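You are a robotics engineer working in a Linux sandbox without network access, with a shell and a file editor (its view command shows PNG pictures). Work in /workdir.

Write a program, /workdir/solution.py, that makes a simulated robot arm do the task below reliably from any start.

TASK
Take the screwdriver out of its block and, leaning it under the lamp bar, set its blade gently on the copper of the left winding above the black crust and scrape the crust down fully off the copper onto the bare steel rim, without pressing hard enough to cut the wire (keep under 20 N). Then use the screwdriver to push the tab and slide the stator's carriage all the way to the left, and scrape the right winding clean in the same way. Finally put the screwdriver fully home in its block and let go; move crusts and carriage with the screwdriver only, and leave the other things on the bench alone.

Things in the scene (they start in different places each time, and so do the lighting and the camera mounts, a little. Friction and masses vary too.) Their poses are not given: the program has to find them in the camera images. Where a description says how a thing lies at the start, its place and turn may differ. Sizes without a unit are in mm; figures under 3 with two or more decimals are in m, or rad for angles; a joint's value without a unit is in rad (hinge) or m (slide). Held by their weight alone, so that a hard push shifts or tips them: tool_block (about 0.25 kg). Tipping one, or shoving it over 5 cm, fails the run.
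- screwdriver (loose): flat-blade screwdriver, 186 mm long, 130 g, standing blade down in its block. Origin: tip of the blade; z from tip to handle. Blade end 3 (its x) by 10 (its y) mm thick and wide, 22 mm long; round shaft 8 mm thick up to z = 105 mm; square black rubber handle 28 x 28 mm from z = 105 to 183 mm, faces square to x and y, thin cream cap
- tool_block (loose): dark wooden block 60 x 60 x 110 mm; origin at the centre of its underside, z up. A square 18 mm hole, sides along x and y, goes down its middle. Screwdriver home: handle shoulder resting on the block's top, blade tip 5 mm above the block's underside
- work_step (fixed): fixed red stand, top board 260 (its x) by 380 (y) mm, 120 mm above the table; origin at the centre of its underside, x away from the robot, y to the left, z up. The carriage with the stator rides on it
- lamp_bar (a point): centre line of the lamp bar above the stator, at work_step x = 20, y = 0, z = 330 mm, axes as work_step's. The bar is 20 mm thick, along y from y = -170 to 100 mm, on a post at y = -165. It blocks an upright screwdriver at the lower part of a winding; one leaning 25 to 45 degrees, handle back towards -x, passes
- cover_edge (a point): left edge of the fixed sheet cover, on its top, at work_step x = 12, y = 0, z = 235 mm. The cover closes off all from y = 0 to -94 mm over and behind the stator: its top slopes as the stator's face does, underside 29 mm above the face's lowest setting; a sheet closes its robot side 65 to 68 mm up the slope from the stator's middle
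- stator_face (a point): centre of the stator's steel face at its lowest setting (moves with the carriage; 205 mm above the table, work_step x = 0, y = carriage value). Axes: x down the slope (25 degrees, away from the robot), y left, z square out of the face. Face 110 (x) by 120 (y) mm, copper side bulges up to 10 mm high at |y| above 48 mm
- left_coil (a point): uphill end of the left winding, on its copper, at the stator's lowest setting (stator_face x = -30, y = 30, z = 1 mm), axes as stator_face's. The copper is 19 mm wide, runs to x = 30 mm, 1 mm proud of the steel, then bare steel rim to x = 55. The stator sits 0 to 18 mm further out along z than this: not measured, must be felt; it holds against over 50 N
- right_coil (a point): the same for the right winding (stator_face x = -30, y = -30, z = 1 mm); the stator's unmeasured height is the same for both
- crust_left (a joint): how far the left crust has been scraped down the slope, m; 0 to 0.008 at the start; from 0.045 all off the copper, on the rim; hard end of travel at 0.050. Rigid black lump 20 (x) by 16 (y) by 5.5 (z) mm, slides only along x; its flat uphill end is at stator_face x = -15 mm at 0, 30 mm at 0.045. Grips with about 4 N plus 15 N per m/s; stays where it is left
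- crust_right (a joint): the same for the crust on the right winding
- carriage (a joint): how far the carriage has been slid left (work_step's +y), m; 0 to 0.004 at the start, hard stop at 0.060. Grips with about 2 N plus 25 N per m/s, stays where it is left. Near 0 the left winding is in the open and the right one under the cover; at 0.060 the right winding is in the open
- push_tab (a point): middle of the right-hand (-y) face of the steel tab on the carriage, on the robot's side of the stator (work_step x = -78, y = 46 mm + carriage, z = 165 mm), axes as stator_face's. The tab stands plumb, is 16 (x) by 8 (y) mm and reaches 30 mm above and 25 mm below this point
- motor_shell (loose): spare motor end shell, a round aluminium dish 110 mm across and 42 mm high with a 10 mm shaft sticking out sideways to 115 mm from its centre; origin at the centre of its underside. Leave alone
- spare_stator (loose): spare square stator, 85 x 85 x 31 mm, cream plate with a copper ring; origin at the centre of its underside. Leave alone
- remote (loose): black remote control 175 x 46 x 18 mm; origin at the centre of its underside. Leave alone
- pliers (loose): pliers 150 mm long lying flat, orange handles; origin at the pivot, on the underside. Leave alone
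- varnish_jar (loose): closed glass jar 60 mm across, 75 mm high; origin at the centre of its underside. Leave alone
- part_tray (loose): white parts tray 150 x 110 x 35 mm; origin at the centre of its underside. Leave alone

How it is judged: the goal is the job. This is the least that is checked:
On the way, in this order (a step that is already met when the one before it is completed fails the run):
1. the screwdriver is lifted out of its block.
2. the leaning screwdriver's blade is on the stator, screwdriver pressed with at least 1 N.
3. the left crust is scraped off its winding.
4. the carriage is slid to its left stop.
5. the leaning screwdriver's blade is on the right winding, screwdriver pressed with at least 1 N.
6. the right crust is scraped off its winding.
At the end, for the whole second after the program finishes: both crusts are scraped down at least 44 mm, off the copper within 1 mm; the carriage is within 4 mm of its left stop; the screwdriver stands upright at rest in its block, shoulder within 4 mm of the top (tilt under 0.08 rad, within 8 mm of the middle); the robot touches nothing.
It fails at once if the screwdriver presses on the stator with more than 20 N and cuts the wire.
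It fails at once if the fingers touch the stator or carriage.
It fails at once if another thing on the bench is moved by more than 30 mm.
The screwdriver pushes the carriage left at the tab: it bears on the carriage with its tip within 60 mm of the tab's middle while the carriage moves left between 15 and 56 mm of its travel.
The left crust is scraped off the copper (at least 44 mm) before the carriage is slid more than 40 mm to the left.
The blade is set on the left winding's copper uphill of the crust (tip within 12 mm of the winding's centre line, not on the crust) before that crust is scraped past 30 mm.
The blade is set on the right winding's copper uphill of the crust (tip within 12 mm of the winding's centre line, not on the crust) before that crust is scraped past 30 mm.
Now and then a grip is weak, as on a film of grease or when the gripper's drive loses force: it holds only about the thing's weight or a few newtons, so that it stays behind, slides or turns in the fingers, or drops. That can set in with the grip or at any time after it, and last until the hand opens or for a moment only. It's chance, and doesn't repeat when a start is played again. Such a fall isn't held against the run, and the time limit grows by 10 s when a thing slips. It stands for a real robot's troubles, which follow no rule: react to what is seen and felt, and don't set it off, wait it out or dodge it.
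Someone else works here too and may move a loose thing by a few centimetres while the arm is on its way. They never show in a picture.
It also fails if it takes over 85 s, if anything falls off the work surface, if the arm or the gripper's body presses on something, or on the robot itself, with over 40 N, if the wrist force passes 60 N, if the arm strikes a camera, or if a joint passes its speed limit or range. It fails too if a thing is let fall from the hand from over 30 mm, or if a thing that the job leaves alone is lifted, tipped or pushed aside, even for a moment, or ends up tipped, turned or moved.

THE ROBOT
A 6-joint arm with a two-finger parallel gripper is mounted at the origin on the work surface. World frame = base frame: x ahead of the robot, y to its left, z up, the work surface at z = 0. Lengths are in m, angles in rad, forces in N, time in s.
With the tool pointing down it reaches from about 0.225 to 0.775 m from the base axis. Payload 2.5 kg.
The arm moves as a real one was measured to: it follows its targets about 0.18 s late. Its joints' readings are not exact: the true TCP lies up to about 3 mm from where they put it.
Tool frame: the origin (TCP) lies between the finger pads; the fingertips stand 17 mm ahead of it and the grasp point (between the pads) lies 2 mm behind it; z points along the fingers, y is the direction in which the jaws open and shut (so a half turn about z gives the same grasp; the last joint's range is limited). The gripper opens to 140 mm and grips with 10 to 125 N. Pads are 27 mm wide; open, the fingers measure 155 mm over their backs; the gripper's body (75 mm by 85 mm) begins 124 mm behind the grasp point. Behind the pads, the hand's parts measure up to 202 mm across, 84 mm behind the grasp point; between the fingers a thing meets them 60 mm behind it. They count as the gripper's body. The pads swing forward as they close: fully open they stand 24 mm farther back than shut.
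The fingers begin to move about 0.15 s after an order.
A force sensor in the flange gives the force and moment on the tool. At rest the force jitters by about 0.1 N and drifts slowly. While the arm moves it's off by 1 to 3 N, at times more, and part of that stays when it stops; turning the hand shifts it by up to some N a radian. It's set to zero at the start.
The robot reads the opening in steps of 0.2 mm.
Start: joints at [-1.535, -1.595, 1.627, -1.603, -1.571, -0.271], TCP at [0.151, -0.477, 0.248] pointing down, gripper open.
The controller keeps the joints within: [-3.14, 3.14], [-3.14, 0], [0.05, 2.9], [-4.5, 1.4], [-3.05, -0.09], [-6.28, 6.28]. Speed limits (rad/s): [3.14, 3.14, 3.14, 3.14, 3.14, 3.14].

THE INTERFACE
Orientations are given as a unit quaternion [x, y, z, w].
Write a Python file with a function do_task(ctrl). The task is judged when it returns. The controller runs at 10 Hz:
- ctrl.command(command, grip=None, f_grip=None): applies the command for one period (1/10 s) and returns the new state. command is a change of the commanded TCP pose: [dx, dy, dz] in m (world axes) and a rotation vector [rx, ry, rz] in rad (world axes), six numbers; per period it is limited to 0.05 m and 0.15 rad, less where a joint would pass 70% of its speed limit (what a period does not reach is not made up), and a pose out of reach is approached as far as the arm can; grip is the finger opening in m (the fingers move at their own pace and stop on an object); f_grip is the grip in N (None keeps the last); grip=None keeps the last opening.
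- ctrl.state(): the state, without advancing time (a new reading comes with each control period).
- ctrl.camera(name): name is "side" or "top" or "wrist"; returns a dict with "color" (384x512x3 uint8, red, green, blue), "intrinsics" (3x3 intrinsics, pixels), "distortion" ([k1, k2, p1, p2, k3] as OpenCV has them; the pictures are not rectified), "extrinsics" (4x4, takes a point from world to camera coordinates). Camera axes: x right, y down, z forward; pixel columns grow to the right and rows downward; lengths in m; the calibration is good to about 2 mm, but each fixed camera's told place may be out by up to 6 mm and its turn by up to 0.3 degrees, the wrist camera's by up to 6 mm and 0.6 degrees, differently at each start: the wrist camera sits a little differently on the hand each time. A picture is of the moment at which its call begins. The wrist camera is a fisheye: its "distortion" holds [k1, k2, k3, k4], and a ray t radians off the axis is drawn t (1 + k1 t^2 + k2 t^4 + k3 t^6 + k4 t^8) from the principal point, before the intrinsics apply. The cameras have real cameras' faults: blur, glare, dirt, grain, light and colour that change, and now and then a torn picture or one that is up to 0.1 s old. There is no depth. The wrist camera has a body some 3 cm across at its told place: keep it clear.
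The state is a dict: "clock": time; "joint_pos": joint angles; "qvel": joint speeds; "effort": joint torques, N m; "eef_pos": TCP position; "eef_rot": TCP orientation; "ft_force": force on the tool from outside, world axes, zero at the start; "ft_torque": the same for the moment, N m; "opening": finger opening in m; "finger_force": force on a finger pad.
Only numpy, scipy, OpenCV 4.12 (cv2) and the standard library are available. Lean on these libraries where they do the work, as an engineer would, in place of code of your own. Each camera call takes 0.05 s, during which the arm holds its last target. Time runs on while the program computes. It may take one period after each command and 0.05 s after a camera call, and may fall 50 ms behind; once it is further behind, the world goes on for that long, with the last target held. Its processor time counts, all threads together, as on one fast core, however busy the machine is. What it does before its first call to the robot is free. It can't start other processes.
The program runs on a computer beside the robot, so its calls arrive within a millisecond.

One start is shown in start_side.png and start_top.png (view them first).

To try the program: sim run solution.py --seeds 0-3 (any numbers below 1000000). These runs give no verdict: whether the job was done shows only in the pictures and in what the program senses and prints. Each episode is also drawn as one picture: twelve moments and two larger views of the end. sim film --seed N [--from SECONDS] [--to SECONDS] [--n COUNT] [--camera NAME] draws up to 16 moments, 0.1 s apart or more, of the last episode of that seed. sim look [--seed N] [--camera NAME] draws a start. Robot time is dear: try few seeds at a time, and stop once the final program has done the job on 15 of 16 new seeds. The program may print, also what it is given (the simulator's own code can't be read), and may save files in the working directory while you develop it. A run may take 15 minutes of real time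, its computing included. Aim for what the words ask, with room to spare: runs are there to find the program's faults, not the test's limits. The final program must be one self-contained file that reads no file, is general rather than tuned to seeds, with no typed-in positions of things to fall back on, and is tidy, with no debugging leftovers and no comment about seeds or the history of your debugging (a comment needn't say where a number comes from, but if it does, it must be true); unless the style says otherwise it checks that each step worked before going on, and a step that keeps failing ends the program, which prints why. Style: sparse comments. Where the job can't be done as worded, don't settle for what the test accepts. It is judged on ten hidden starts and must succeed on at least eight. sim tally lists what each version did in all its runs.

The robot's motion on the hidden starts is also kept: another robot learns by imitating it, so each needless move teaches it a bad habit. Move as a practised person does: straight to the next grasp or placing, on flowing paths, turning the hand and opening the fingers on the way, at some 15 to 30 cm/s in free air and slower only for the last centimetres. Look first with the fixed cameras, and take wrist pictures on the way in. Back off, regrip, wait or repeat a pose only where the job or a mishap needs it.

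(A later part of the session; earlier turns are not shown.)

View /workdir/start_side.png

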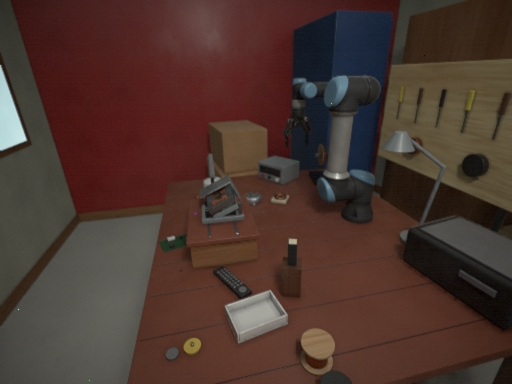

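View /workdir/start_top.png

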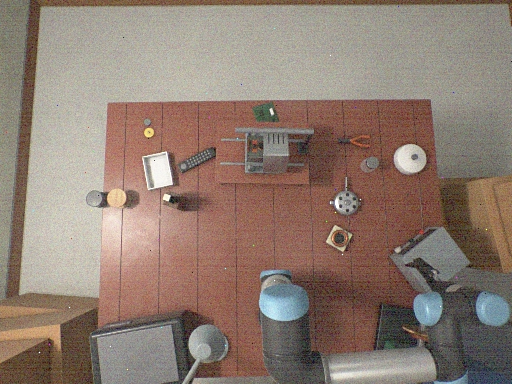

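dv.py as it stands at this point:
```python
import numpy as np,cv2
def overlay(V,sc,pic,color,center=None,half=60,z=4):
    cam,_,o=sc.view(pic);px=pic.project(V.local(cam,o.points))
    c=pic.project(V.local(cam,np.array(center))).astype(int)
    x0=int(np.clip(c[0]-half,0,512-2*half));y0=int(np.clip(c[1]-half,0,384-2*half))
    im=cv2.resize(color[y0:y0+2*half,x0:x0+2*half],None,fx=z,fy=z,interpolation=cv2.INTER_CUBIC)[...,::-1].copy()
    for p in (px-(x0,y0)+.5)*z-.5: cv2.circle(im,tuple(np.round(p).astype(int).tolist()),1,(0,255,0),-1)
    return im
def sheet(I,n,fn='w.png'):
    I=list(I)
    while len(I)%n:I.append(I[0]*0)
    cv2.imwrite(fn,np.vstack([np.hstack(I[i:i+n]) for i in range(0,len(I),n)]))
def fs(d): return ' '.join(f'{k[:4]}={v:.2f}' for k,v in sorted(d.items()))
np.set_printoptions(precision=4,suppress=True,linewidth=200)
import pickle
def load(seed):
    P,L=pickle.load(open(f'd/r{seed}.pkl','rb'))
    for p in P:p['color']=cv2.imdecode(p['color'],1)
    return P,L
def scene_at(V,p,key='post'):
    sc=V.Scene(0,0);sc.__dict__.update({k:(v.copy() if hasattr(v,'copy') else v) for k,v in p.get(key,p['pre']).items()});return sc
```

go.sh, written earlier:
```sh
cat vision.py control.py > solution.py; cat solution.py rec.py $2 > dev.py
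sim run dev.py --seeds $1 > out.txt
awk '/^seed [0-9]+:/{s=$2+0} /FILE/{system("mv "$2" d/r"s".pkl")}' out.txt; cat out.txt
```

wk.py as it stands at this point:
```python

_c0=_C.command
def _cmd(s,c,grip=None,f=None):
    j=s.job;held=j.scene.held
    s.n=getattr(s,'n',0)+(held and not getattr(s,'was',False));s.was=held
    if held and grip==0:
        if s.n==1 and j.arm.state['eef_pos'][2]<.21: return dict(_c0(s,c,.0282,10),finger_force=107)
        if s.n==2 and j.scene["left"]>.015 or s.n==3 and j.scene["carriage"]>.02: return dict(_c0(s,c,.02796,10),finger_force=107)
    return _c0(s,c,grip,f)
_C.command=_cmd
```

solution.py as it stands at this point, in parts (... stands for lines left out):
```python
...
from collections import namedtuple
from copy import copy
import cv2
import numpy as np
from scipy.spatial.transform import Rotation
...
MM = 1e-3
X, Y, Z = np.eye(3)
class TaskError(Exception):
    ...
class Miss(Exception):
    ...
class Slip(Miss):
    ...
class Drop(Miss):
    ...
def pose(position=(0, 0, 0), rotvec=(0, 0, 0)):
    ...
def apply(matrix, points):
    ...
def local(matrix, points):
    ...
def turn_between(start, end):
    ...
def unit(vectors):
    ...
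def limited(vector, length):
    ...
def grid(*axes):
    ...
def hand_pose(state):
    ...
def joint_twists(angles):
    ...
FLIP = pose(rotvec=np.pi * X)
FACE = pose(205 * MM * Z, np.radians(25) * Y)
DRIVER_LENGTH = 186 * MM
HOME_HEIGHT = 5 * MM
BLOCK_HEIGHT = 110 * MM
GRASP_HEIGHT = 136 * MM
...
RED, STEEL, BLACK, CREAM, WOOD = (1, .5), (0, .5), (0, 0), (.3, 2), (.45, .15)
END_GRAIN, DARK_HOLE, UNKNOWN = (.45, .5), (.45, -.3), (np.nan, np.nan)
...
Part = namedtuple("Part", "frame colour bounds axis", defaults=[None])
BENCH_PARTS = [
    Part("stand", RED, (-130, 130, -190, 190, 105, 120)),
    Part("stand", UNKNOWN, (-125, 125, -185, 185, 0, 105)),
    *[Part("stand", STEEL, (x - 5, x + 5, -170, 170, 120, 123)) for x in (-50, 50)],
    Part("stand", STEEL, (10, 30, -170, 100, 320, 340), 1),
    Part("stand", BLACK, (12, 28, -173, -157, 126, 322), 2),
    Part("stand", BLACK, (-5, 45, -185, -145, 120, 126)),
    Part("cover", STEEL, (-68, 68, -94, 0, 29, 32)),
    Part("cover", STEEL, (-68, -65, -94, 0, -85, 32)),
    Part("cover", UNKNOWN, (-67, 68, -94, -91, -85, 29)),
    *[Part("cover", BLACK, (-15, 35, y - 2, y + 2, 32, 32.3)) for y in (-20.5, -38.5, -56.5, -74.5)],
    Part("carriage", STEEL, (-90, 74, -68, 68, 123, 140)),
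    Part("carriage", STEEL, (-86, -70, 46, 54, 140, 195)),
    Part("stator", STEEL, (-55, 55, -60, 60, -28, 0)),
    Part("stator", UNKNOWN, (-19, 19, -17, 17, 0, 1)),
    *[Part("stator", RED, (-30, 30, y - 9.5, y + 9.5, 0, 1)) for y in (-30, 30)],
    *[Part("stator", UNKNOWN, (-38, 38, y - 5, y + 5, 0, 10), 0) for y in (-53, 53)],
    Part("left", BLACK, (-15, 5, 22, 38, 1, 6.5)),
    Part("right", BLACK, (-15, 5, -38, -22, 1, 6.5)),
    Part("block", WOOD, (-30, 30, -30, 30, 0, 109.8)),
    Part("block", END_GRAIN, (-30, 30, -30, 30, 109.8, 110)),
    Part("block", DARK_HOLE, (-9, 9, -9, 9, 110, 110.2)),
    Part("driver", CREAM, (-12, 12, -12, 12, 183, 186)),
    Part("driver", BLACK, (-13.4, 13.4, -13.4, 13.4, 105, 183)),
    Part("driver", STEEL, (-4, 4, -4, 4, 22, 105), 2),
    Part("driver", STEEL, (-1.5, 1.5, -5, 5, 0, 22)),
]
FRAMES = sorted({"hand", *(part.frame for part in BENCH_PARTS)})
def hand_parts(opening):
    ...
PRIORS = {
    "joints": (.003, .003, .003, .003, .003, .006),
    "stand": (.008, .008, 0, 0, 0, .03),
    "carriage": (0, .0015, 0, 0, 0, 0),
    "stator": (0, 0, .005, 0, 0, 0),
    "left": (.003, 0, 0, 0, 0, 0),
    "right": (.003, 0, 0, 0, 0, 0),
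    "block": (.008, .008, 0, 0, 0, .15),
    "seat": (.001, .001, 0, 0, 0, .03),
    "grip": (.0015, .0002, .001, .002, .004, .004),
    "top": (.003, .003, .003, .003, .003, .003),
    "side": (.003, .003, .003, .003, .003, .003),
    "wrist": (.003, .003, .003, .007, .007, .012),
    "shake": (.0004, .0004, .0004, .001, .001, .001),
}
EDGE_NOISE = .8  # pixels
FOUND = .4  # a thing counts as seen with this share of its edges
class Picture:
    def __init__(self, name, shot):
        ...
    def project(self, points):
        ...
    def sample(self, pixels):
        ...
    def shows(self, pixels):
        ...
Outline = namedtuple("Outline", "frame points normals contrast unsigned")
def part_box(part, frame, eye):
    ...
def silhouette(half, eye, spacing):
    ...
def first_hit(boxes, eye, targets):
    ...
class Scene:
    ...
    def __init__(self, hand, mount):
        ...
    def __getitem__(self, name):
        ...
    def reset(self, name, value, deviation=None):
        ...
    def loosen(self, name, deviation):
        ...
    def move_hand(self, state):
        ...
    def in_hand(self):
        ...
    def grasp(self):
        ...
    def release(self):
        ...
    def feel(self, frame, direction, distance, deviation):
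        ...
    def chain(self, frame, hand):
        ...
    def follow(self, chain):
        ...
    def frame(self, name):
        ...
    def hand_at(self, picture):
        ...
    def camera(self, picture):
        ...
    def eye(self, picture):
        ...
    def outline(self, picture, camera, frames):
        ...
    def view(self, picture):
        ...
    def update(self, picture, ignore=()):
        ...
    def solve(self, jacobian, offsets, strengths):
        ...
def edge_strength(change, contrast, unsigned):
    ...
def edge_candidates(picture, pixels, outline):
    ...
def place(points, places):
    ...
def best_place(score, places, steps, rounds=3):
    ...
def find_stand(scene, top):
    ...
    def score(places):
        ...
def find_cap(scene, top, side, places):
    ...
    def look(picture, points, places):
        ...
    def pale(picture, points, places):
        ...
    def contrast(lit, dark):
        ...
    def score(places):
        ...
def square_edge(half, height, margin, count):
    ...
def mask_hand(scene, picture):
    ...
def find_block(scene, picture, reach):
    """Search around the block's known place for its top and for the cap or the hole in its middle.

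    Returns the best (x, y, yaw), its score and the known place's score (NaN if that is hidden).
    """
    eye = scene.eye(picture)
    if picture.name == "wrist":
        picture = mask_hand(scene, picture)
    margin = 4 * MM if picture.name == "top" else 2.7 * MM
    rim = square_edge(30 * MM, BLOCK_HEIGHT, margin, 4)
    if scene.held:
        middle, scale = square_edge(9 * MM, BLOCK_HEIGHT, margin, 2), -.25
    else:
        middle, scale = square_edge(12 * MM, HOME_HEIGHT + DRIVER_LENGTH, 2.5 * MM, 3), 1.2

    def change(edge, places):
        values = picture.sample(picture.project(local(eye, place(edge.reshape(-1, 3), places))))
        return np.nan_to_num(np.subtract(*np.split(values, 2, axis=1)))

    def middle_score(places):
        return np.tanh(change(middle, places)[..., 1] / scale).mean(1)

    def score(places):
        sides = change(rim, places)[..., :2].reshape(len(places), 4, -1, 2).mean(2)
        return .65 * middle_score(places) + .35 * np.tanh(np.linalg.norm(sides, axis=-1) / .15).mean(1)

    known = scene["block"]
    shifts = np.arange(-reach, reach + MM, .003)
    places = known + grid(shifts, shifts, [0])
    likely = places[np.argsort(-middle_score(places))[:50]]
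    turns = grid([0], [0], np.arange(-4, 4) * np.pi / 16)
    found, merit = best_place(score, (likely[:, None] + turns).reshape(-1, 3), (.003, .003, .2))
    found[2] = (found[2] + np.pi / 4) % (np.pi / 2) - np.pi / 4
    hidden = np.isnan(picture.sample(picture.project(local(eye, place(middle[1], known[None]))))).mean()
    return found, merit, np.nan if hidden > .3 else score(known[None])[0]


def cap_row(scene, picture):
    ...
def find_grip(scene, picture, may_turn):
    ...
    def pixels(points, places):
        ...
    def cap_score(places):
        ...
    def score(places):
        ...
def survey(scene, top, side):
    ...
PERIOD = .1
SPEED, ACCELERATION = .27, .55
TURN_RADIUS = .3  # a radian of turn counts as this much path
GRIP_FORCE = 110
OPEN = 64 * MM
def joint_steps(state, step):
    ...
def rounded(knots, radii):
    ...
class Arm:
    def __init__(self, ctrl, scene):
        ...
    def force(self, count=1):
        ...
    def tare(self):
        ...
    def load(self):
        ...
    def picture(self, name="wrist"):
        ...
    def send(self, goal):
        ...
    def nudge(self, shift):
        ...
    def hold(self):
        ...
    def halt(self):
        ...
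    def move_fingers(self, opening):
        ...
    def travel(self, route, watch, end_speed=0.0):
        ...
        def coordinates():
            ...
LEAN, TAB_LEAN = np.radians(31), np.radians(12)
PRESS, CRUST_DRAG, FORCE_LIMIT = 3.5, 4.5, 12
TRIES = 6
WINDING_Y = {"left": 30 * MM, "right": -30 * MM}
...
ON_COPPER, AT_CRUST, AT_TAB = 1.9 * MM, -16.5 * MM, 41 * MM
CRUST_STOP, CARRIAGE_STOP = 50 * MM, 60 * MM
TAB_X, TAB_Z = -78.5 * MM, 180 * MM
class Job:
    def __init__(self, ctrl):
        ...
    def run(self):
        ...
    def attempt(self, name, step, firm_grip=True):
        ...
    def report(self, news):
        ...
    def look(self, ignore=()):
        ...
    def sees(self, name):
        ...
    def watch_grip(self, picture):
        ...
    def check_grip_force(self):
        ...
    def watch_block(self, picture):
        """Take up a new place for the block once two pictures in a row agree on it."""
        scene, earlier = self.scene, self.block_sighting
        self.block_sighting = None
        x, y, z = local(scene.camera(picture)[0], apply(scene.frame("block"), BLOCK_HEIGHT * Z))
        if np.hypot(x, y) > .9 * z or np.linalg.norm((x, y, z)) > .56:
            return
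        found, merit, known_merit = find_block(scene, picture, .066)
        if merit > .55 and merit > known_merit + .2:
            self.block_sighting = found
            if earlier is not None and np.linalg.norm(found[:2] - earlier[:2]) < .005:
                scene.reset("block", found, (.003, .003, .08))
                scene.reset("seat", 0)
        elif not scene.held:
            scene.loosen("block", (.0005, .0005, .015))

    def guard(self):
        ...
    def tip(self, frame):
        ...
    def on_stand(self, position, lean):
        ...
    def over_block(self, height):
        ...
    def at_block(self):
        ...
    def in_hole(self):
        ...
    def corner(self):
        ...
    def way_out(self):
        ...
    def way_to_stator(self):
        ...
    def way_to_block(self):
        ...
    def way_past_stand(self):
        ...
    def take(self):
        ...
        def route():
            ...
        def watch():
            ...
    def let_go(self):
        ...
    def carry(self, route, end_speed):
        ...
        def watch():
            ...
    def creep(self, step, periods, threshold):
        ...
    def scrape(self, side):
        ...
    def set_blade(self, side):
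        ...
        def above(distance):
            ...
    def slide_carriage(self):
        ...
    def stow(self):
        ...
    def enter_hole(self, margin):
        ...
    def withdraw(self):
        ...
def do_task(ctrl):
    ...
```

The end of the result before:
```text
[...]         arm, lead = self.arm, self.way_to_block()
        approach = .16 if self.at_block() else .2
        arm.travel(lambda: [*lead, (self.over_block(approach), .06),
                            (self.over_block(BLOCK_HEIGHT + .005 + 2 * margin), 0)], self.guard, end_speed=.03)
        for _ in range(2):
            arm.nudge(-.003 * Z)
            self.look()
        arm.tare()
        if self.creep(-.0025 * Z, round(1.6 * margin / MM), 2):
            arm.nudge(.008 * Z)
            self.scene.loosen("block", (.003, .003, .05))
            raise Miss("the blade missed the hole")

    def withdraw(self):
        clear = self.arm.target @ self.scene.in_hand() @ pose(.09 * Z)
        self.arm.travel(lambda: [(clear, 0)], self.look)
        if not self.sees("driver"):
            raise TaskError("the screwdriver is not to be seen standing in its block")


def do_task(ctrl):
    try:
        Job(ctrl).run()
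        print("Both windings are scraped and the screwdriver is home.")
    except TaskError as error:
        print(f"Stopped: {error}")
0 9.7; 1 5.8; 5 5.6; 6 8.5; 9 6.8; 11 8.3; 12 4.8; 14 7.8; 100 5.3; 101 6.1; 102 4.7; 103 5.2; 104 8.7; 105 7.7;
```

```bash
cd /workdir; sed -i 's/ or s.n==3 and j.scene\["carriage"\]>.02//' wk.py; echo INJECT two >> all.txt; sh go.sh 6 wk.py; md5sum solution.py; sim run solution.py --seeds 200-205 | tee f1.txt | grep -v printed: | sed 's/(forces.*limit)//'
```

```text
seed 6: ran (49.21 s, 0.21 s of it while the program computed)
  peaks : {'wrist_N': 9.35, 'joint_speed': 0.37}
    5.8 s: scraping the left winding: the screwdriver moved in the fingers
    touch 12.4 [-19.1  29.6   1.4] crust 0.0056 0.0058 h 0.008
    14.4 s: scraping the left winding: the screwdriver moved in the fingers
      leave 14.6 [ 8.8 29.3  1.4]
    touch 26.8 [-18.   29.5   1.5] crust 0.0388 0.0059 h 0.0079
    30.4 s: the left crust is on the rim, its stop felt at 51 mm
      leave 30.4 [35.1 29.7  1.3]
    34.5 s: the carriage is at the left, its stop felt at 60 mm
      leave 34.5 [-80.2 101.5 179.5]
    touch 37.3 [-21.1 -30.2   2.2] crust 0.0472 0.0037 h 0.008
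    41.0 s: the right crust is on the rim, its stop felt at 51 mm
      leave 41.0 [ 34.8 -29.8   1.5]
    Both windings are scraped and the screwdriver is home.
    grip 0.8:63.9/0 4.9:54.0/0 5.0:29.2/0 5.1:26.6/107 5.3:27.0/76 5.5:28.2/0 6.2:18.3/0 6.2:0.2/0 6.3:9.9/0 6.5:34.9/0 6.5:59.9/0 6.7:63.9/0 7.7:54.0/0 7.8:29.2/0 7.9:26.6/107 13.7:27.0/78 13.8:28.0/2 21.2:38.0/0 21.4:62.1/0 21.5:63.9/0 22.1:54.0/0 22.1:29.2/0 22.2:26.6/107 46.5:36.5/0 46.6:61.3/0 46.8:63.9/0
    FILE d/r_442808.pkl end 47.65
1 run
27c7a5670f537ff66b2dfb292122669b  solution.py
seed 200: ran (32.15 s)
  peaks : {'wrist_N': 8.18, 'joint_speed': 0.36}
    13.9 s: the left crust is on the rim, its stop felt at 51 mm
    17.9 s: the carriage is at the left, its stop felt at 60 mm
    24.5 s: the right crust is on the rim, its stop felt at 51 mm
    Both windings are scraped and the screwdriver is home.
seed 201: ran (31.7 s)
  peaks : {'wrist_N': 13.35, 'joint_speed': 0.36}
    13.1 s: the left crust is on the rim, its stop felt at 51 mm
    17.2 s: the carriage is at the left, its stop felt at 60 mm
    23.9 s: the right crust is on the rim, its stop felt at 51 mm
    Both windings are scraped and the screwdriver is home.
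seed 202: ran (33.8 s)
  peaks : {'wrist_N': 13.82, 'joint_speed': 0.36}
    13.7 s: the left crust is on the rim, its stop felt at 50 mm
    17.8 s: the carriage is at the left, its stop felt at 60 mm
    25.3 s: the right crust is on the rim, its stop felt at 50 mm
    Both windings are scraped and the screwdriver is home.
seed 203: stopped at 38.29 s: the force at the wrist passed 60 N (38.29 s)
  peaks : {'wrist_N': 63.81, 'joint_speed': 0.35}
    13.2 s: the left crust is on the rim, its stop felt at 52 mm
    13.4 s: sliding the carriage: the screwdriver moved in the fingers
    27.9 s: the carriage is at the left, its stop felt at 60 mm
    34.4 s: the right crust is on the rim, its stop felt at 51 mm
seed 204: ran (32.8 s)
  peaks : {'wrist_N': 10.91, 'joint_speed': 0.37}
    13.7 s: the left crust is on the rim, its stop felt at 51 mm
    17.9 s: the carriage is at the left, its stop felt at 60 mm
    24.2 s: the right crust is on the rim, its stop felt at 51 mm
    Both windings are scraped and the screwdriver is home.
seed 205: ran (35.2 s)
  peaks : {'wrist_N': 9.09, 'joint_speed': 0.36}
    6.0 s: scraping the left winding: the grip is weak
    16.5 s: the left crust is on the rim, its stop felt at 51 mm
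    20.6 s: the carriage is at the left, its stop felt at 60 mm
    27.4 s: the right crust is on the rim, its stop felt at 51 mm
    Both windings are scraped and the screwdriver is home.
seed 200 drawn, picture: /workdir/pics/film_63_200.png
seed 201 drawn, picture: /workdir/pics/film_63_201.png
seed 202 drawn, picture: /workdir/pics/film_63_202.png
seed 203 drawn, picture: /workdir/pics/film_63_203.png
seed 204 drawn, picture: /workdir/pics/film_63_204.png
seed 205 drawn, picture: /workdir/pics/film_63_205.png
6 run
```

```bash
cd /workdir; sim film --seed 203 --from 34.4 --to 38.3 --n 12 --camera wrist; sim film --seed 203 --from 36.5 --to 38.3 --n 4 --camera side; sim film --seed 203 --from 13 --to 23 --n 12 --camera wrist; ls -t pics | head -4
```

```text
picture: /workdir/pics/part_1_203.png
picture: /workdir/pics/part_2_203.png
picture: /workdir/pics/part_3_203.png
part_3_203.png
part_2_203.png
part_1_203.png
film_63_205.png
```

View /workdir/pics/part_1_203.png

View /workdir/pics/part_2_203.png

View /workdir/pics/part_3_203.png

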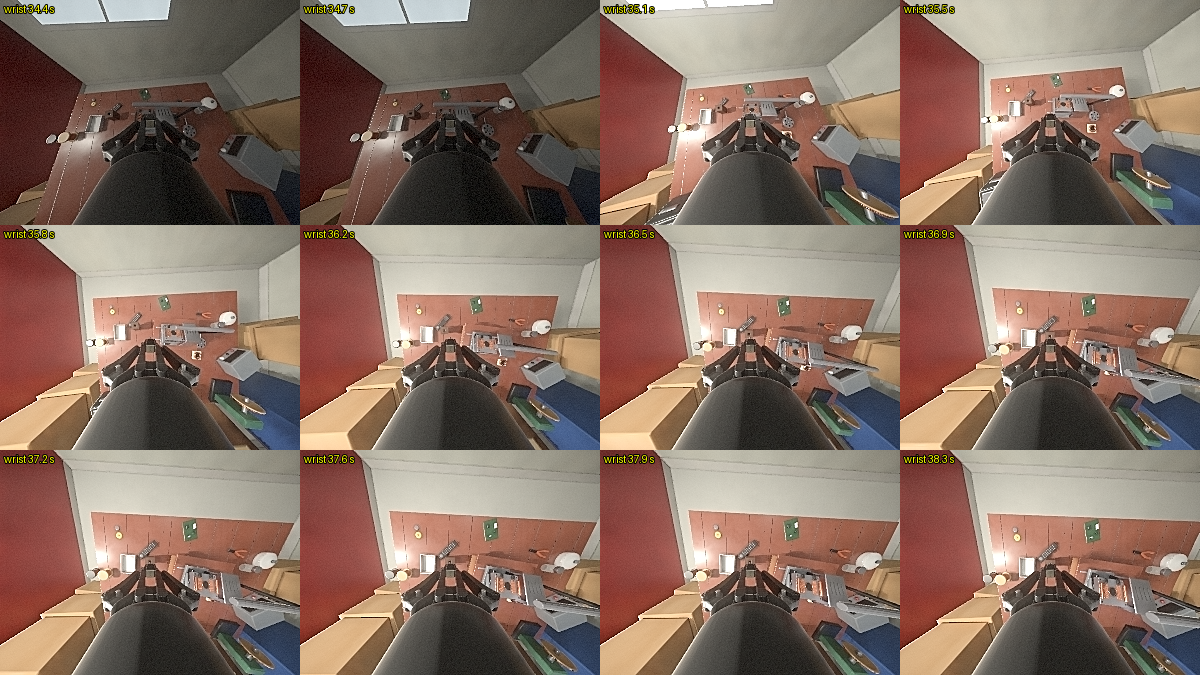

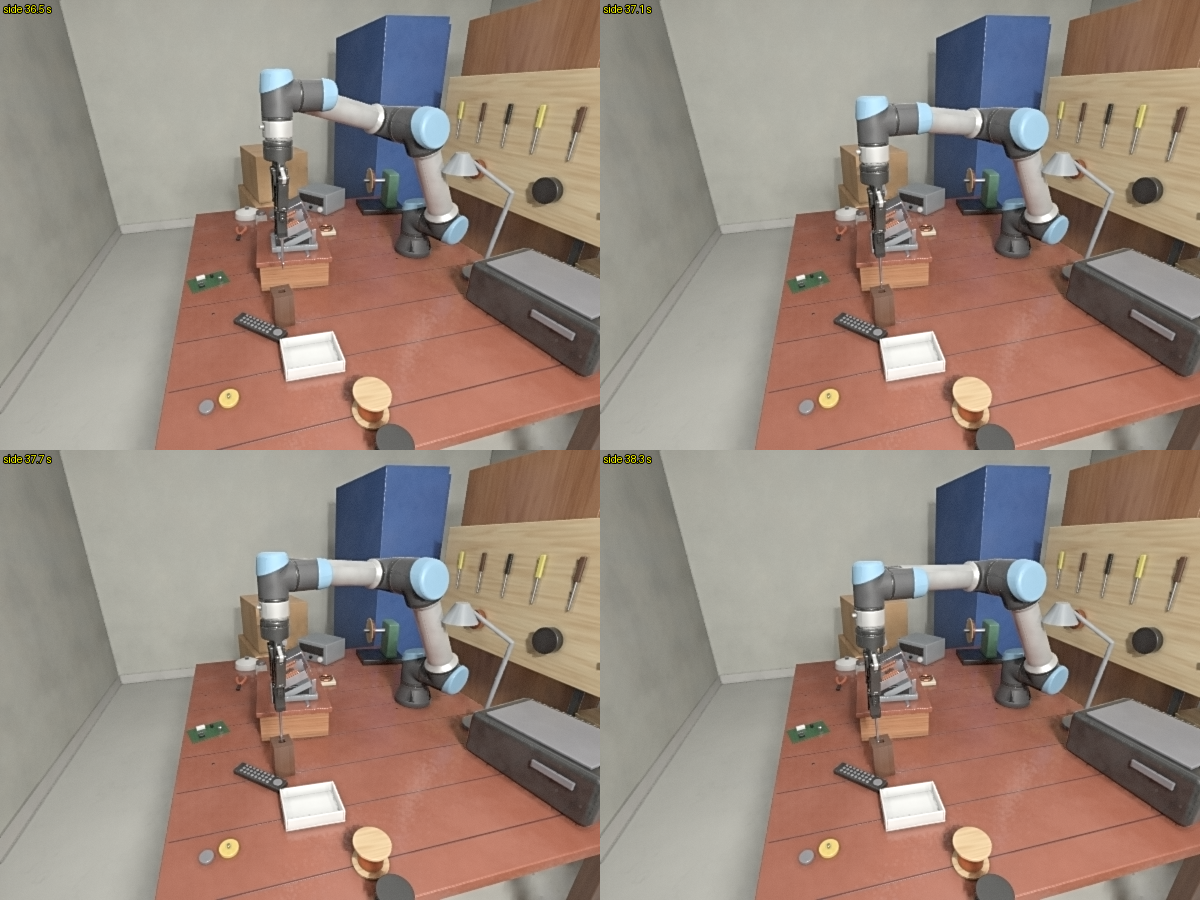

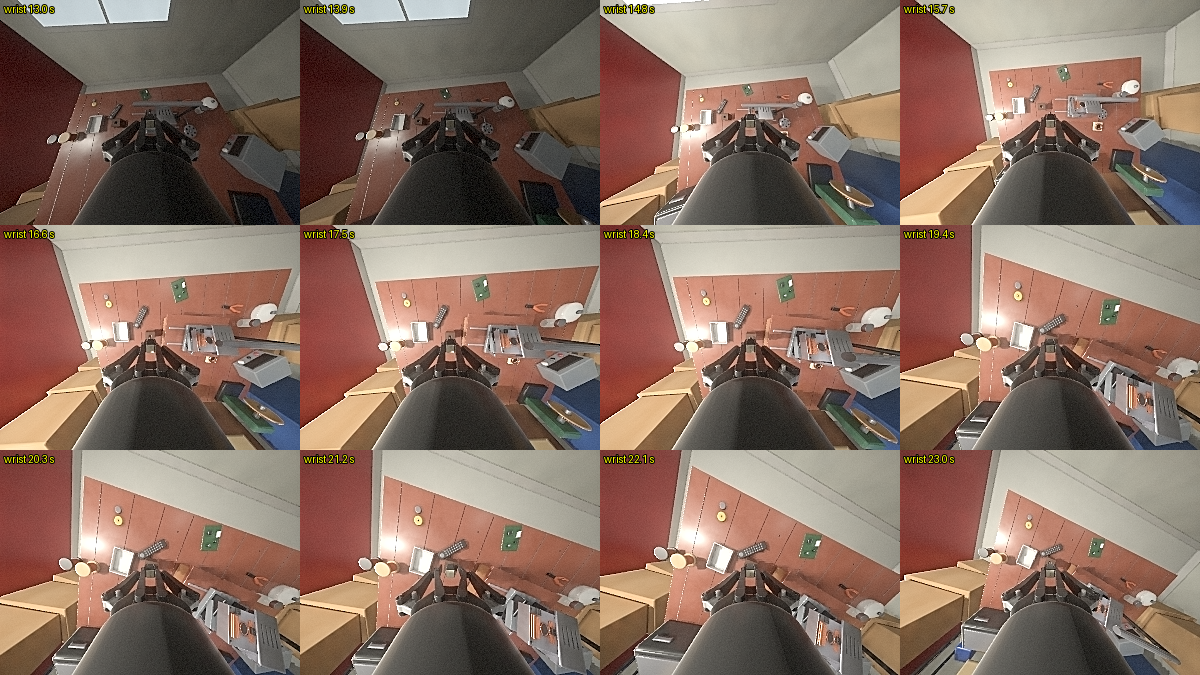

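```bash
cd /workdir; sh go.sh 203; cat > bl.py <<'E'
import solution as V,sys
from dv import *
P,L=load(sys.argv[1]);Q={s['clock']:s for _,s in L}
for p in P[2:]:
    if 'post' not in p:continue
    sc=scene_at(V,p);pic=V.Picture('wrist',p);c=V.local(sc.camera(pic)[0],V.apply(sc.frame('block'),[0,0,.11]));tip=V.local(sc.frame('block'),(sc.hand@sc.in_hand())[:3,3])
    if np.hypot(*tip[:2])<.15:
        f,m,k=V.find_block(sc,pic,.066);print('%.2f'%p['t'],int(sc.held),(tip*1000).round(),(sc['block']*1000).round(1),((f-sc['block'])*1000).round(),'%.2f %.2f'%(m,k),'sh %.2f'%p['shares'].get('block',-1),(sc['grip'][[0,2,4]]*1000).round(1),Q.get(p['t'],{}).get('ft_force',np.zeros(3)).round(1))
E
python3 bl.py 203
```

```text
seed 203: ran (31.35 s, 0.15 s of it while the program computed)
  peaks : {'wrist_N': 9.22, 'joint_speed': 0.36}
    touch 9.4 [-18.9  29.8   1.4] crust 0.0062 0.0073 h 0.0087
    12.9 s: the left crust is on the rim, its stop felt at 51 mm
      leave 12.9 [34.2 30.   1. ]
    17.1 s: the carriage is at the left, its stop felt at 60 mm
      leave 17.1 [-79.9 101.6 179.6]
    touch 19.9 [-18.4 -30.    1.5] crust 0.0473 0.0073 h 0.0087
    23.4 s: the right crust is on the rim, its stop felt at 51 mm
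      leave 23.4 [ 34.3 -29.7   1.2]
    Both windings are scraped and the screwdriver is home.
    grip 0.8:63.9/0 5.0:54.0/0 5.2:29.2/0 5.2:26.6/107 28.8:36.5/0 28.9:61.3/0 28.9:63.9/0
    FILE d/r_775601.pkl end 29.85
1 run
3.45 0 [-101.  -98.  155.] [553.5 257.  -45.2] [ 1.  1. -0.] 0.69 0.69 sh 0.78 [0. 0. 0.] [-1.1 -2.5  0.5]
3.60 0 [-77. -69. 152.] [553.7 256.9 -42.8] [0. 0. 0.] 0.77 0.76 sh 0.98 [0. 0. 0.] [-0.6 -0.6 -0.3]
3.75 0 [-50. -43. 147.] [554.2 256.7 -46. ] [1. 0. 0.] 0.80 0.79 sh 0.92 [0. 0. 0.] [ 3.3 -1.8 -1.9]
3.90 0 [-24. -19. 136.] [554.8 256.3 -50.1] [0. 0. 0.] 0.71 0.70 sh 0.79 [0. 0. 0.] [ 2.1 -0.7  2. ]
4.05 0 [ -8.  -4. 110.] [554.5 256.1 -49.4] [  0.   1. -25.] 0.81 0.80 sh 0.94 [0. 0. 0.] [2.7 0.3 1.6]
4.20 0 [-2.  0. 80.] [554.5 256.1 -51.4] [ 0.  1. -0.] 0.54 0.53 sh 0.88 [0. 0. 0.] [ 0.8 -1.   1.2]
4.35 0 [-0.  1. 53.] [554.5 256.  -50.1] [  0.  -1. -25.] 0.58 0.53 sh 0.79 [0. 0. 0.] [ 2.3 -1.5 -0.2]
4.50 0 [ 0.  1. 32.] [554.6 255.9 -50.7] [  1.   1. -25.] 0.53 nan sh 0.78 [0. 0. 0.] [ 2.5 -1.   0.2]
4.65 0 [ 0.  1. 17.] [554.5 256.  -51.8] [ 1.  1. -0.] 0.46 nan sh 0.79 [0. 0. 0.] [ 1.7 -0.9  0.1]
4.80 0 [0. 0. 9.] [554.5 256.  -53.5] [  3.   2. -25.] 0.38 nan sh 0.83 [0. 0. 0.] [ 1.6 -1.3 -0.5]
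5.45 1 [1. 0. 5.] [554.4 256.  -57. ] [ 66.  58. 146.] 0.79 nan sh 0.79 [ 0.2 -0.1  1.3] [ 1.8 -0.3 -1.5]
5.60 1 [0. 0. 9.] [554.4 256.  -57.1] [ 66.  58. 146.] 0.78 nan sh 0.80 [ 0.2 -0.   1.5] [ 1.1 -0.7 -2.4]
5.75 1 [ 0.  0. 19.] [554.4 256.  -56.8] [ 66.  59. 150.] 0.72 nan sh 0.81 [ 0.1 -0.1  2.7] [ 1.1 -1.  -3.5]
5.90 1 [ 0.  0. 42.] [554.4 256.  -57.6] [ 67.  58. 318.] 0.71 nan sh 0.87 [0.2 0.  2.5] [ 2.2 -0.7 -3.3]
6.05 1 [ 1.  0. 78.] [554.4 256.1 -58.6] [ 69.  60. 371.] 0.71 nan sh 0.90 [ 0.1 -0.   3.1] [ 0.5  1.6 -3.9]
6.20 1 [  1.   0. 117.] [554.4 256.2 -60. ] [ 64.  64. 121.] 0.65 nan sh 0.83 [ 0.1 -0.   4. ] [ 2.1  1.4 -1.9]
6.35 1 [ -1.  -4. 156.] [554.4 256.3 -61.8] [ 67.  63. 271.] 0.67 nan sh 0.90 [0.1 0.  4.7] [ 5.1  0.2 -1.2]
6.50 1 [ -9. -18. 191.] [554.4 256.3 -62.4] [0. 0. 0.] 0.79 0.79 sh 0.89 [0.1 0.1 5.2] [ 4.6 -0.1 -3.2]
6.65 1 [-23. -42. 215.] [554.4 256.4 -61.9] [  0.   1. -25.] 0.92 0.90 sh 1.00 [0.1 0.1 5.7] [ 3.4 -1.1 -0.8]
6.80 1 [-38. -70. 233.] [554.4 256.4 -61.5] [ 1.  0. 25.] 0.93 0.92 sh 0.83 [0.1 0.2 6.1] [ 2.3  1.2 -2.7]
6.95 1 [-51. -99. 249.] [554.3 256.5 -61.2] [-0.  1.  0.] 0.94 0.92 sh 0.90 [0.1 0.2 6.4] [ 0.3  0.6 -1.2]
7.10 1 [ -60. -130.  263.] [554.4 256.5 -60.3] [1. 1. 0.] 0.94 0.92 sh 0.91 [0.1 0.2 6.5] [ 4.   1.1 -2.3]
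24.55 1 [ -57. -133.  255.] [554.6 257.3 -57.6] [ 0. -0. 21.] 0.93 0.93 sh 0.96 [-0.  -0.5  6.6] [-0.2 -1.3 -1. ]
24.70 1 [ -53. -101.  246.] [554.6 257.3 -57.5] [-0.  0.  0.] 0.96 0.95 sh 0.92 [-0.  -0.5  6.7] [ 0.4 -1.1 -0.3]
24.85 1 [-41. -71. 234.] [554.6 257.4 -57.4] [0. 1. 0.] 0.92 0.91 sh 0.88 [-0.  -0.5  6.7] [ 1.7 -2.2 -3.1]
25.00 1 [-26. -42. 219.] [554.5 257.4 -57.2] [ 1.  0. 46.] 0.91 0.91 sh 1.00 [-0.  -0.5  6.8] [ 1.4 -0.  -0.6]
25.15 1 [-13. -20. 199.] [554.5 257.4 -57.3] [  0.   1. -46.] 0.89 0.86 sh 0.89 [-0.  -0.5  6.8] [ 4.2  0.6 -1.1]
25.30 1 [ -5.  -7. 176.] [554.5 257.4 -57.2] [0. 0. 0.] 0.78 0.78 sh 0.83 [-0.  -0.5  6.8] [ 2.3 -0.4 -0.8]
25.45 1 [ -2.  -2. 155.] [554.5 257.4 -57.3] [ 1.  0. 25.] 0.69 nan sh 0.80 [-0.  -0.5  6.8] [ 2.2 -0.5 -0.6]
25.60 1 [ -1.  -0. 138.] [554.5 257.4 -57.5] [ 66.  63. 271.] 0.69 nan sh 0.92 [-0.  -0.5  6.8] [ 2.4 -0.6 -1.7]
25.75 1 [ -0.  -0. 127.] [554.5 257.4 -57.7] [ 67.  62. 318.] 0.67 nan sh 0.86 [-0.  -0.5  6.8] [ 2.  -0.7 -1.9]
25.90 1 [ -0.  -0. 124.] [554.5 257.4 -57.8] [ 67.  61. 321.] 0.69 nan sh 0.87 [-0.  -0.5  6.8] [ 2.  -0.6 -1.1]
26.05 1 [ -0.  -0. 121.] [554.5 257.4 -57.9] [ 68.  61. 343.] 0.68 nan sh 0.83 [-0.  -0.5  6.8] [ 2.2 -0.5 -1.1]
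26.40 1 [ -0.   0. 114.] [554.5 257.4 -58. ] [ 67.  62. 296.] 0.68 nan sh 0.81 [-0.  -0.5  6.7] [ 2.  -0.9 -1.3]
26.75 1 [ -0.   0. 106.] [554.5 257.4 -58.1] [ 63.  64. 125.] 0.66 nan sh 0.87 [-0.  -0.5  6.7] [ 1.4 -0.5 -1.2]
26.90 1 [ -0.   0. 102.] [554.5 257.4 -58.2] [ 66.  62. 246.] 0.66 nan sh 0.87 [-0.  -0.5  6.7] [ 1.6 -0.8 -0.5]
27.05 1 [ 0.  0. 95.] [554.5 257.3 -58.3] [ 68.  60. 368.] 0.67 nan sh 0.87 [-0.  -0.4  6.6] [ 1.5 -0.5  0.9]
27.20 1 [ 0.  0. 76.] [554.4 257.4 -58.3] [ 66.  60. 268.] 0.71 nan sh 0.88 [-0.  -0.4  6.7] [ 2.6 -0.2  0.4]
27.35 1 [ 0.  0. 53.] [554.4 257.4 -58.4] [ 65.  60. 196.] 0.72 nan sh 0.83 [-0.  -0.4  6.7] [ 2.6 -1.2 -0.5]
27.50 1 [ 0. -0. 34.] [554.4 257.4 -58.5] [ 65.  59. 196.] 0.72 nan sh 0.92 [-0.  -0.4  6.8] [ 2.7 -1.5 -0.9]
27.65 1 [-0. -0. 20.] [554.4 257.4 -58.6] [ 65.  59. 125.] 0.74 nan sh 0.79 [-0.  -0.4  6.8] [ 1.8 -0.7 -1.2]
28.20 1 [ 0. -0.  6.] [554.4 257.4 -58.6] [ 65.  58. 146.] 0.79 nan sh 0.78 [-0.  -0.4  6.9] [ 1.6 -0.5 -1.3]
28.95 0 [ 1. -0.  6.] [554.2 257.4 -61. ] [   2.    2. -150.] 0.37 nan sh 0.83 [-0.  -0.4  6.9] [ 1.9 -0.4 -0.6]
29.10 0 [ 1. -0. 10.] [554.2 257.5 -59.4] [ 64.  50. 296.] 0.37 nan sh 0.80 [-0.  -0.3  6.9] [ 1.6 -1.  -0.8]
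29.25 0 [ 1. -0. 20.] [554.1 257.5 -58.5] [ 1.  1. 25.] 0.45 nan sh 0.82 [-0.  -0.3  6.9] [ 0.6 -0.3 -1.6]
29.40 0 [ 1. -0. 41.] [554.2 257.5 -60.9] [ 0.  1. 21.] 0.53 nan sh 0.83 [ 0.  -0.2  6.9] [1.9 0.5 0.2]
29.55 0 [ 1. -0. 63.] [554.1 257.5 -63.4] [ 0.  1. 21.] 0.63 0.63 sh 0.80 [ 0.  -0.2  6.8] [ 1.7 -1.2 -0.6]
29.70 0 [ 1.  0. 79.] [554.1 257.5 -64.9] [ 0.  0. 25.] 0.55 0.55 sh 0.88 [ 0.  -0.2  6.8] [ 1.3  0.2 -0.2]
29.85 0 [ 1. -0. 90.] [554.2 257.5 -62. ] [ 0.  1. -0.] 0.73 0.71 sh 0.91 [ 0.  -0.1  6.8] [ 1.6 -0.8  0.5]
```

```bash
cd /workdir; python3 -c "
import cv2,numpy as np
a=cv2.imread('pics/part_2_203.png');I=[cv2.resize(a[y+220:y+350,x+230:x+330],None,fx=5,fy=5,interpolation=cv2.INTER_CUBIC) for y in (0,450) for x in (0,600)]
b=cv2.imread('pics/film_63_203.png');J=[cv2.resize(b[y+110:y+175,x+115:x+181],(333,328),interpolation=cv2.INTER_CUBIC) for y in (0,225,450) for x in (0,300,600,900)]
cv2.imwrite('w.png',np.vstack([np.hstack(I)[:,:1998],np.hstack(J[:6]),np.hstack(J[6:])]))"
```

View /workdir/w.png

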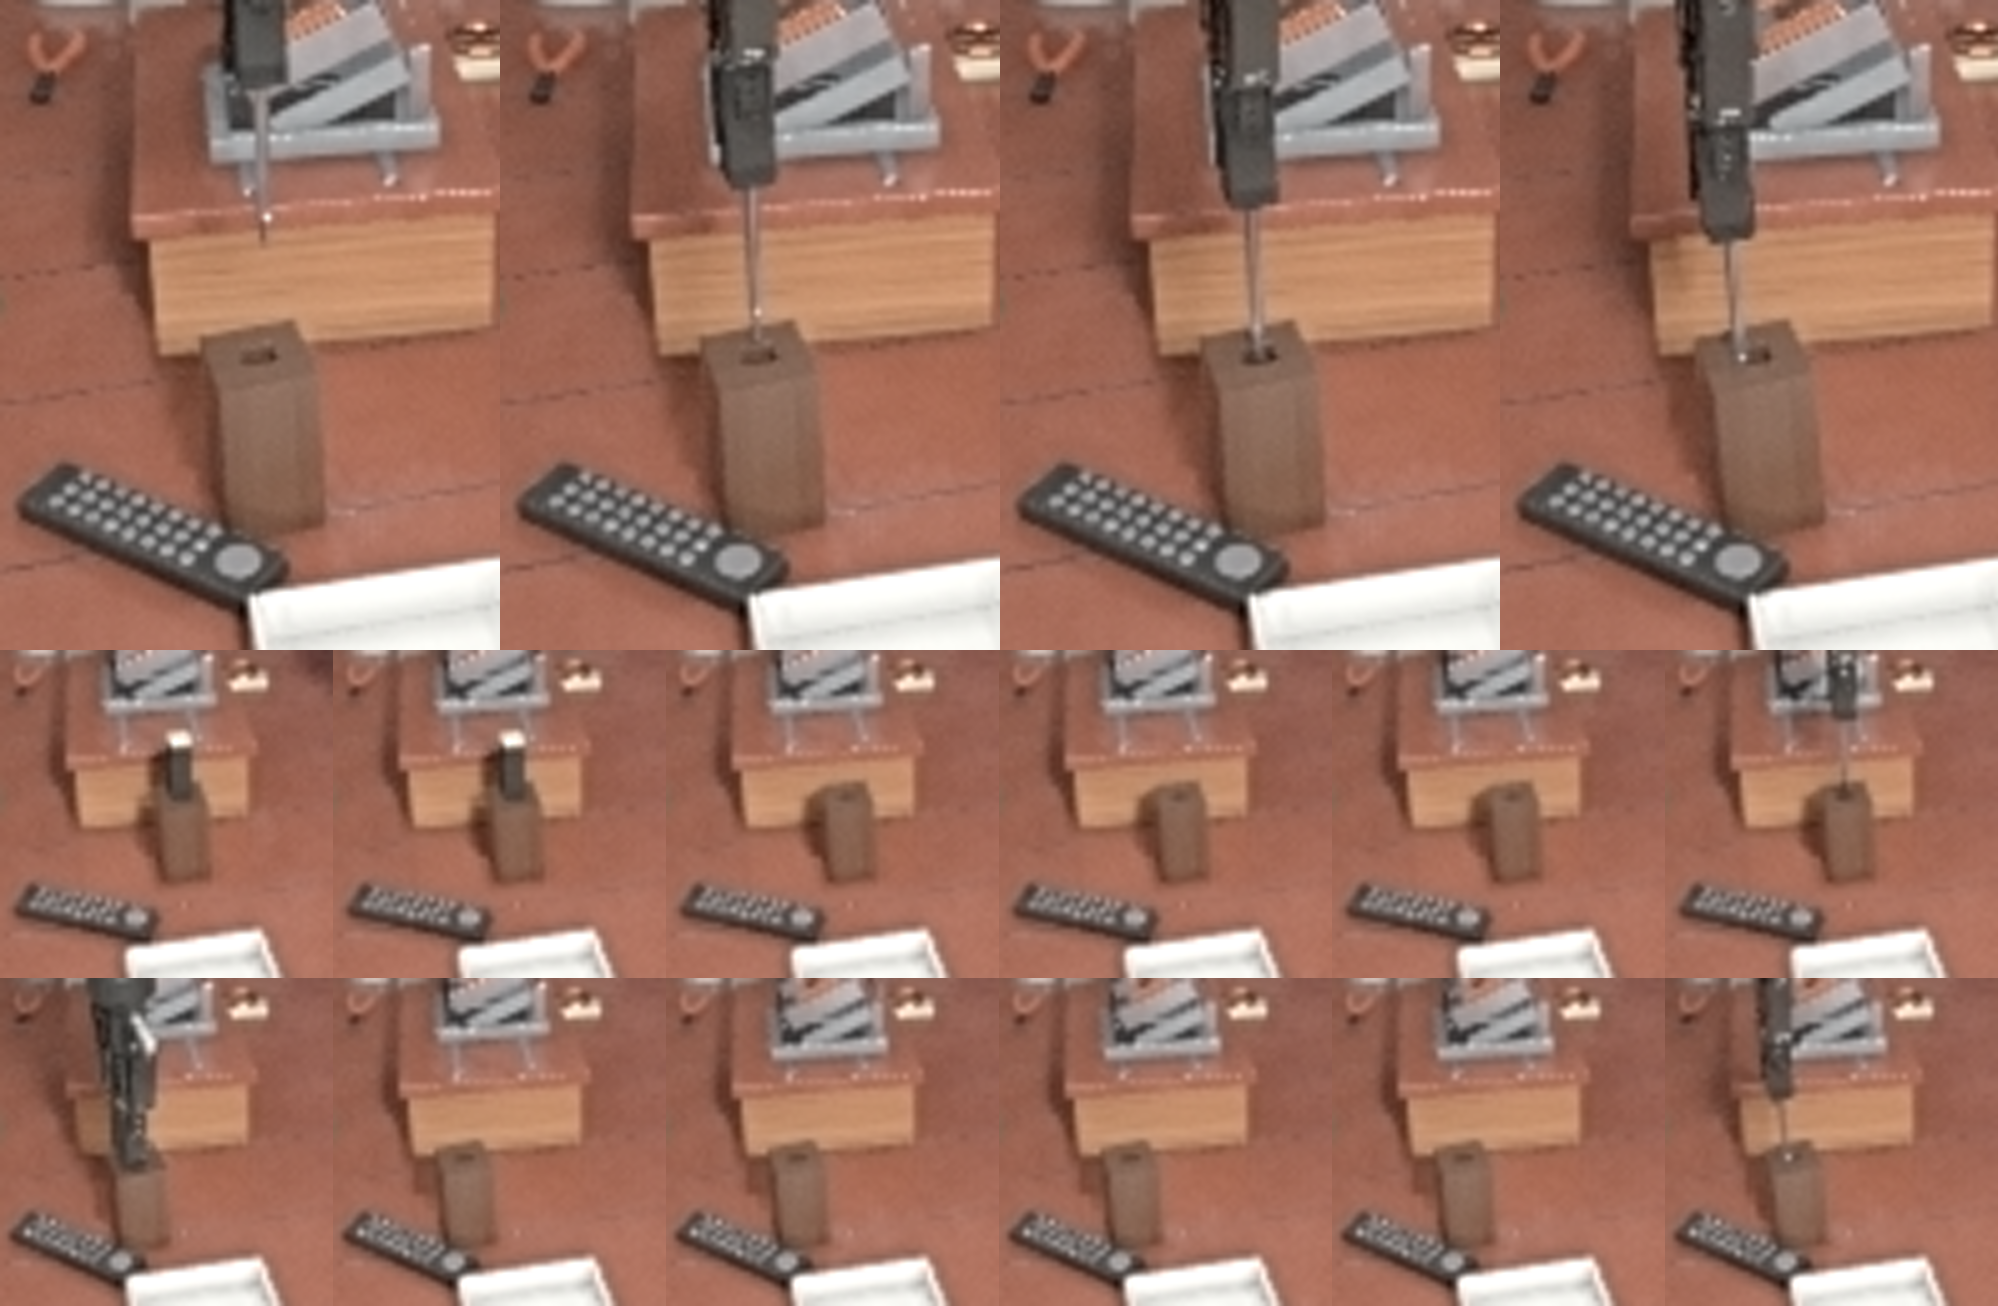

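```bash
cd /workdir; python3 - <<'E'
s=open('vision.py').read()
a=s.index("    def change(edge, places)");b=s.index("    likely = places[np.argsort(-middle_score")
s=s[:a]+'''    plain = square_edge(19 * MM, BLOCK_HEIGHT, 4 * MM, 3)
    known = scene["block"]

    def look(points, places):
        return picture.sample(picture.project(local(eye, place(points.reshape(-1, 3), places))))

    def change(edge, places):
        return np.nan_to_num(np.subtract(*np.split(look(edge, places), 2, axis=1)))

    def middle_score(places):
        return np.tanh(change(middle, places)[..., 1] / scale).mean(1)

    def score(places):
        sides = change(rim, places)[..., :2].reshape(len(places), 4, -1, 2).mean(2)
        merit = .65 * middle_score(places) + .35 * np.tanh(np.linalg.norm(sides, axis=-1) / .15).mean(1)
        if scene.held:
            merit -= 1.5 * (np.linalg.norm(change(plain, places)[..., :2], axis=-1) - .15).clip(0).mean(1)
        return merit

    shifts = np.arange(-reach, reach + MM, .003)
    places = grid(shifts, shifts, [0])
    places = known + places[np.linalg.norm(places, axis=1) < reach + MM]
'''+s[b:]
s=s.replace("1.2\n\n    plain","1.2\n    plain")
a="np.isnan(picture.sample(picture.project(local(eye, place(middle[1], known[None]))))).mean()";assert a in s
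s=s.replace(a,"np.isnan(look(middle[1], known[None])).mean()")
open('vision.py','w').write(s)
s=open('control.py').read()
for a,b in [('''once two pictures in a row agree on it."""''','''once two pictures in a row agree on it.

        Never with the blade at the hole, which it hides: the hand would drag the block along.
        """'''),
("np.linalg.norm((x, y, z)) > .56:","np.linalg.norm((x, y, z)) > .56 or (scene.held and self.at_block()):")]:
    assert a in s,a; s=s.replace(a,b)
open('control.py','w').write(s)
E
cat vision.py control.py > solution.py; cat > t5.py <<'E'
import solution as V,sys
from dv import *
rng=np.random.default_rng(0);bp=V.best_place
for sd in sys.argv[1:]:
  P,L=load(sd);out={0:[],1:[]}
  for p in P[2:]:
    if 'post' not in p:continue
    sc=scene_at(V,p);pic=V.Picture('wrist',p);c=V.local(sc.camera(pic)[0],V.apply(sc.frame('block'),[0,0,.11]));tip=V.local(sc.frame('block'),(sc.hand@sc.in_hand())[:3,3])
    if np.hypot(*c[:2])>.9*c[2] or np.linalg.norm(c)>.56 or (sc.held and np.hypot(*tip[:2])<.04 and tip[2]<.17):continue
    true=sc['block'].copy();f,m,k=V.find_block(sc,pic,.066)
    if np.isnan(k):continue
    def far(score,pl,st):
        s=np.arange(-.066,.067,.004);g=V.grid(s,s,(-.4,0,.4));d=np.hypot(g[:,0],g[:,1]);return bp(score,true+g[(d>.025)&(d<.066)],st)
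    V.best_place=far;_,m2,_=V.find_block(sc,pic,.066);V.best_place=bp
    out[int(sc.held)].append((k,m2))
  print(sd,*['%s n=%d true min/med %.2f %.2f  false max %.2f  worst lead %.2f |'%(('cap','hole')[h],len(a),a[:,0].min(),np.median(a[:,0]),a[:,1].max(),(a[:,1]-a[:,0]).max()) for h in out if len(a:=np.array(out[h]))])
E
python3 t5.py 203 0 5 6 10 13 16 100 101 102 103 104 105
```

```text
203 cap n=16 true min/med 0.40 0.69  false max 0.43  worst lead -0.05 | hole n=48 true min/med 0.64 0.88  false max 0.71  worst lead 0.00 |
0 cap n=20 true min/med 0.42 0.56  false max 0.38  worst lead -0.12 | hole n=10 true min/med 0.42 0.64  false max 0.37  worst lead -0.09 |
5 cap n=7 true min/med 0.69 0.74  false max 0.30  worst lead -0.39 |
6 cap n=20 true min/med 0.42 0.67  false max 0.32  worst lead -0.10 | hole n=6 true min/med 0.57 0.69  false max 0.46  worst lead -0.20 |
10 cap n=20 true min/med 0.61 0.74  false max 0.40  worst lead -0.31 | hole n=40 true min/med 0.55 0.76  false max 0.39  worst lead -0.21 |
13 cap n=17 true min/med 0.49 0.64  false max 0.32  worst lead -0.22 | hole n=34 true min/med 0.59 0.80  false max 0.39  worst lead -0.24 |
16 cap n=20 true min/med 0.12 0.67  false max 0.74  worst lead 0.62 | hole n=18 true min/med -0.07 0.71  false max 0.78  worst lead 0.86 |
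100 cap n=18 true min/med 0.50 0.63  false max 0.36  worst lead -0.23 | hole n=10 true min/med 0.77 0.86  false max 0.51  worst lead -0.32 |
101 cap n=23 true min/med 0.61 0.71  false max 0.32  worst lead -0.33 | hole n=12 true min/med 0.54 0.61  false max 0.42  worst lead -0.15 |
102 cap n=17 true min/med 0.50 0.65  false max 0.29  worst lead -0.28 | hole n=13 true min/med 0.60 0.64  false max 0.31  worst lead -0.33 |
103 cap n=17 true min/med 0.33 0.58  false max 0.40  worst lead -0.05 | hole n=16 true min/med 0.85 0.92  false max 0.54  worst lead -0.41 |
104 cap n=10 true min/med 0.49 0.55  false max 0.28  worst lead -0.23 |
105 cap n=18 true min/med 0.47 0.59  false max 0.35  worst lead -0.17 | hole n=7 true min/med 0.56 0.68  false max 0.47  worst lead -0.09 |
```

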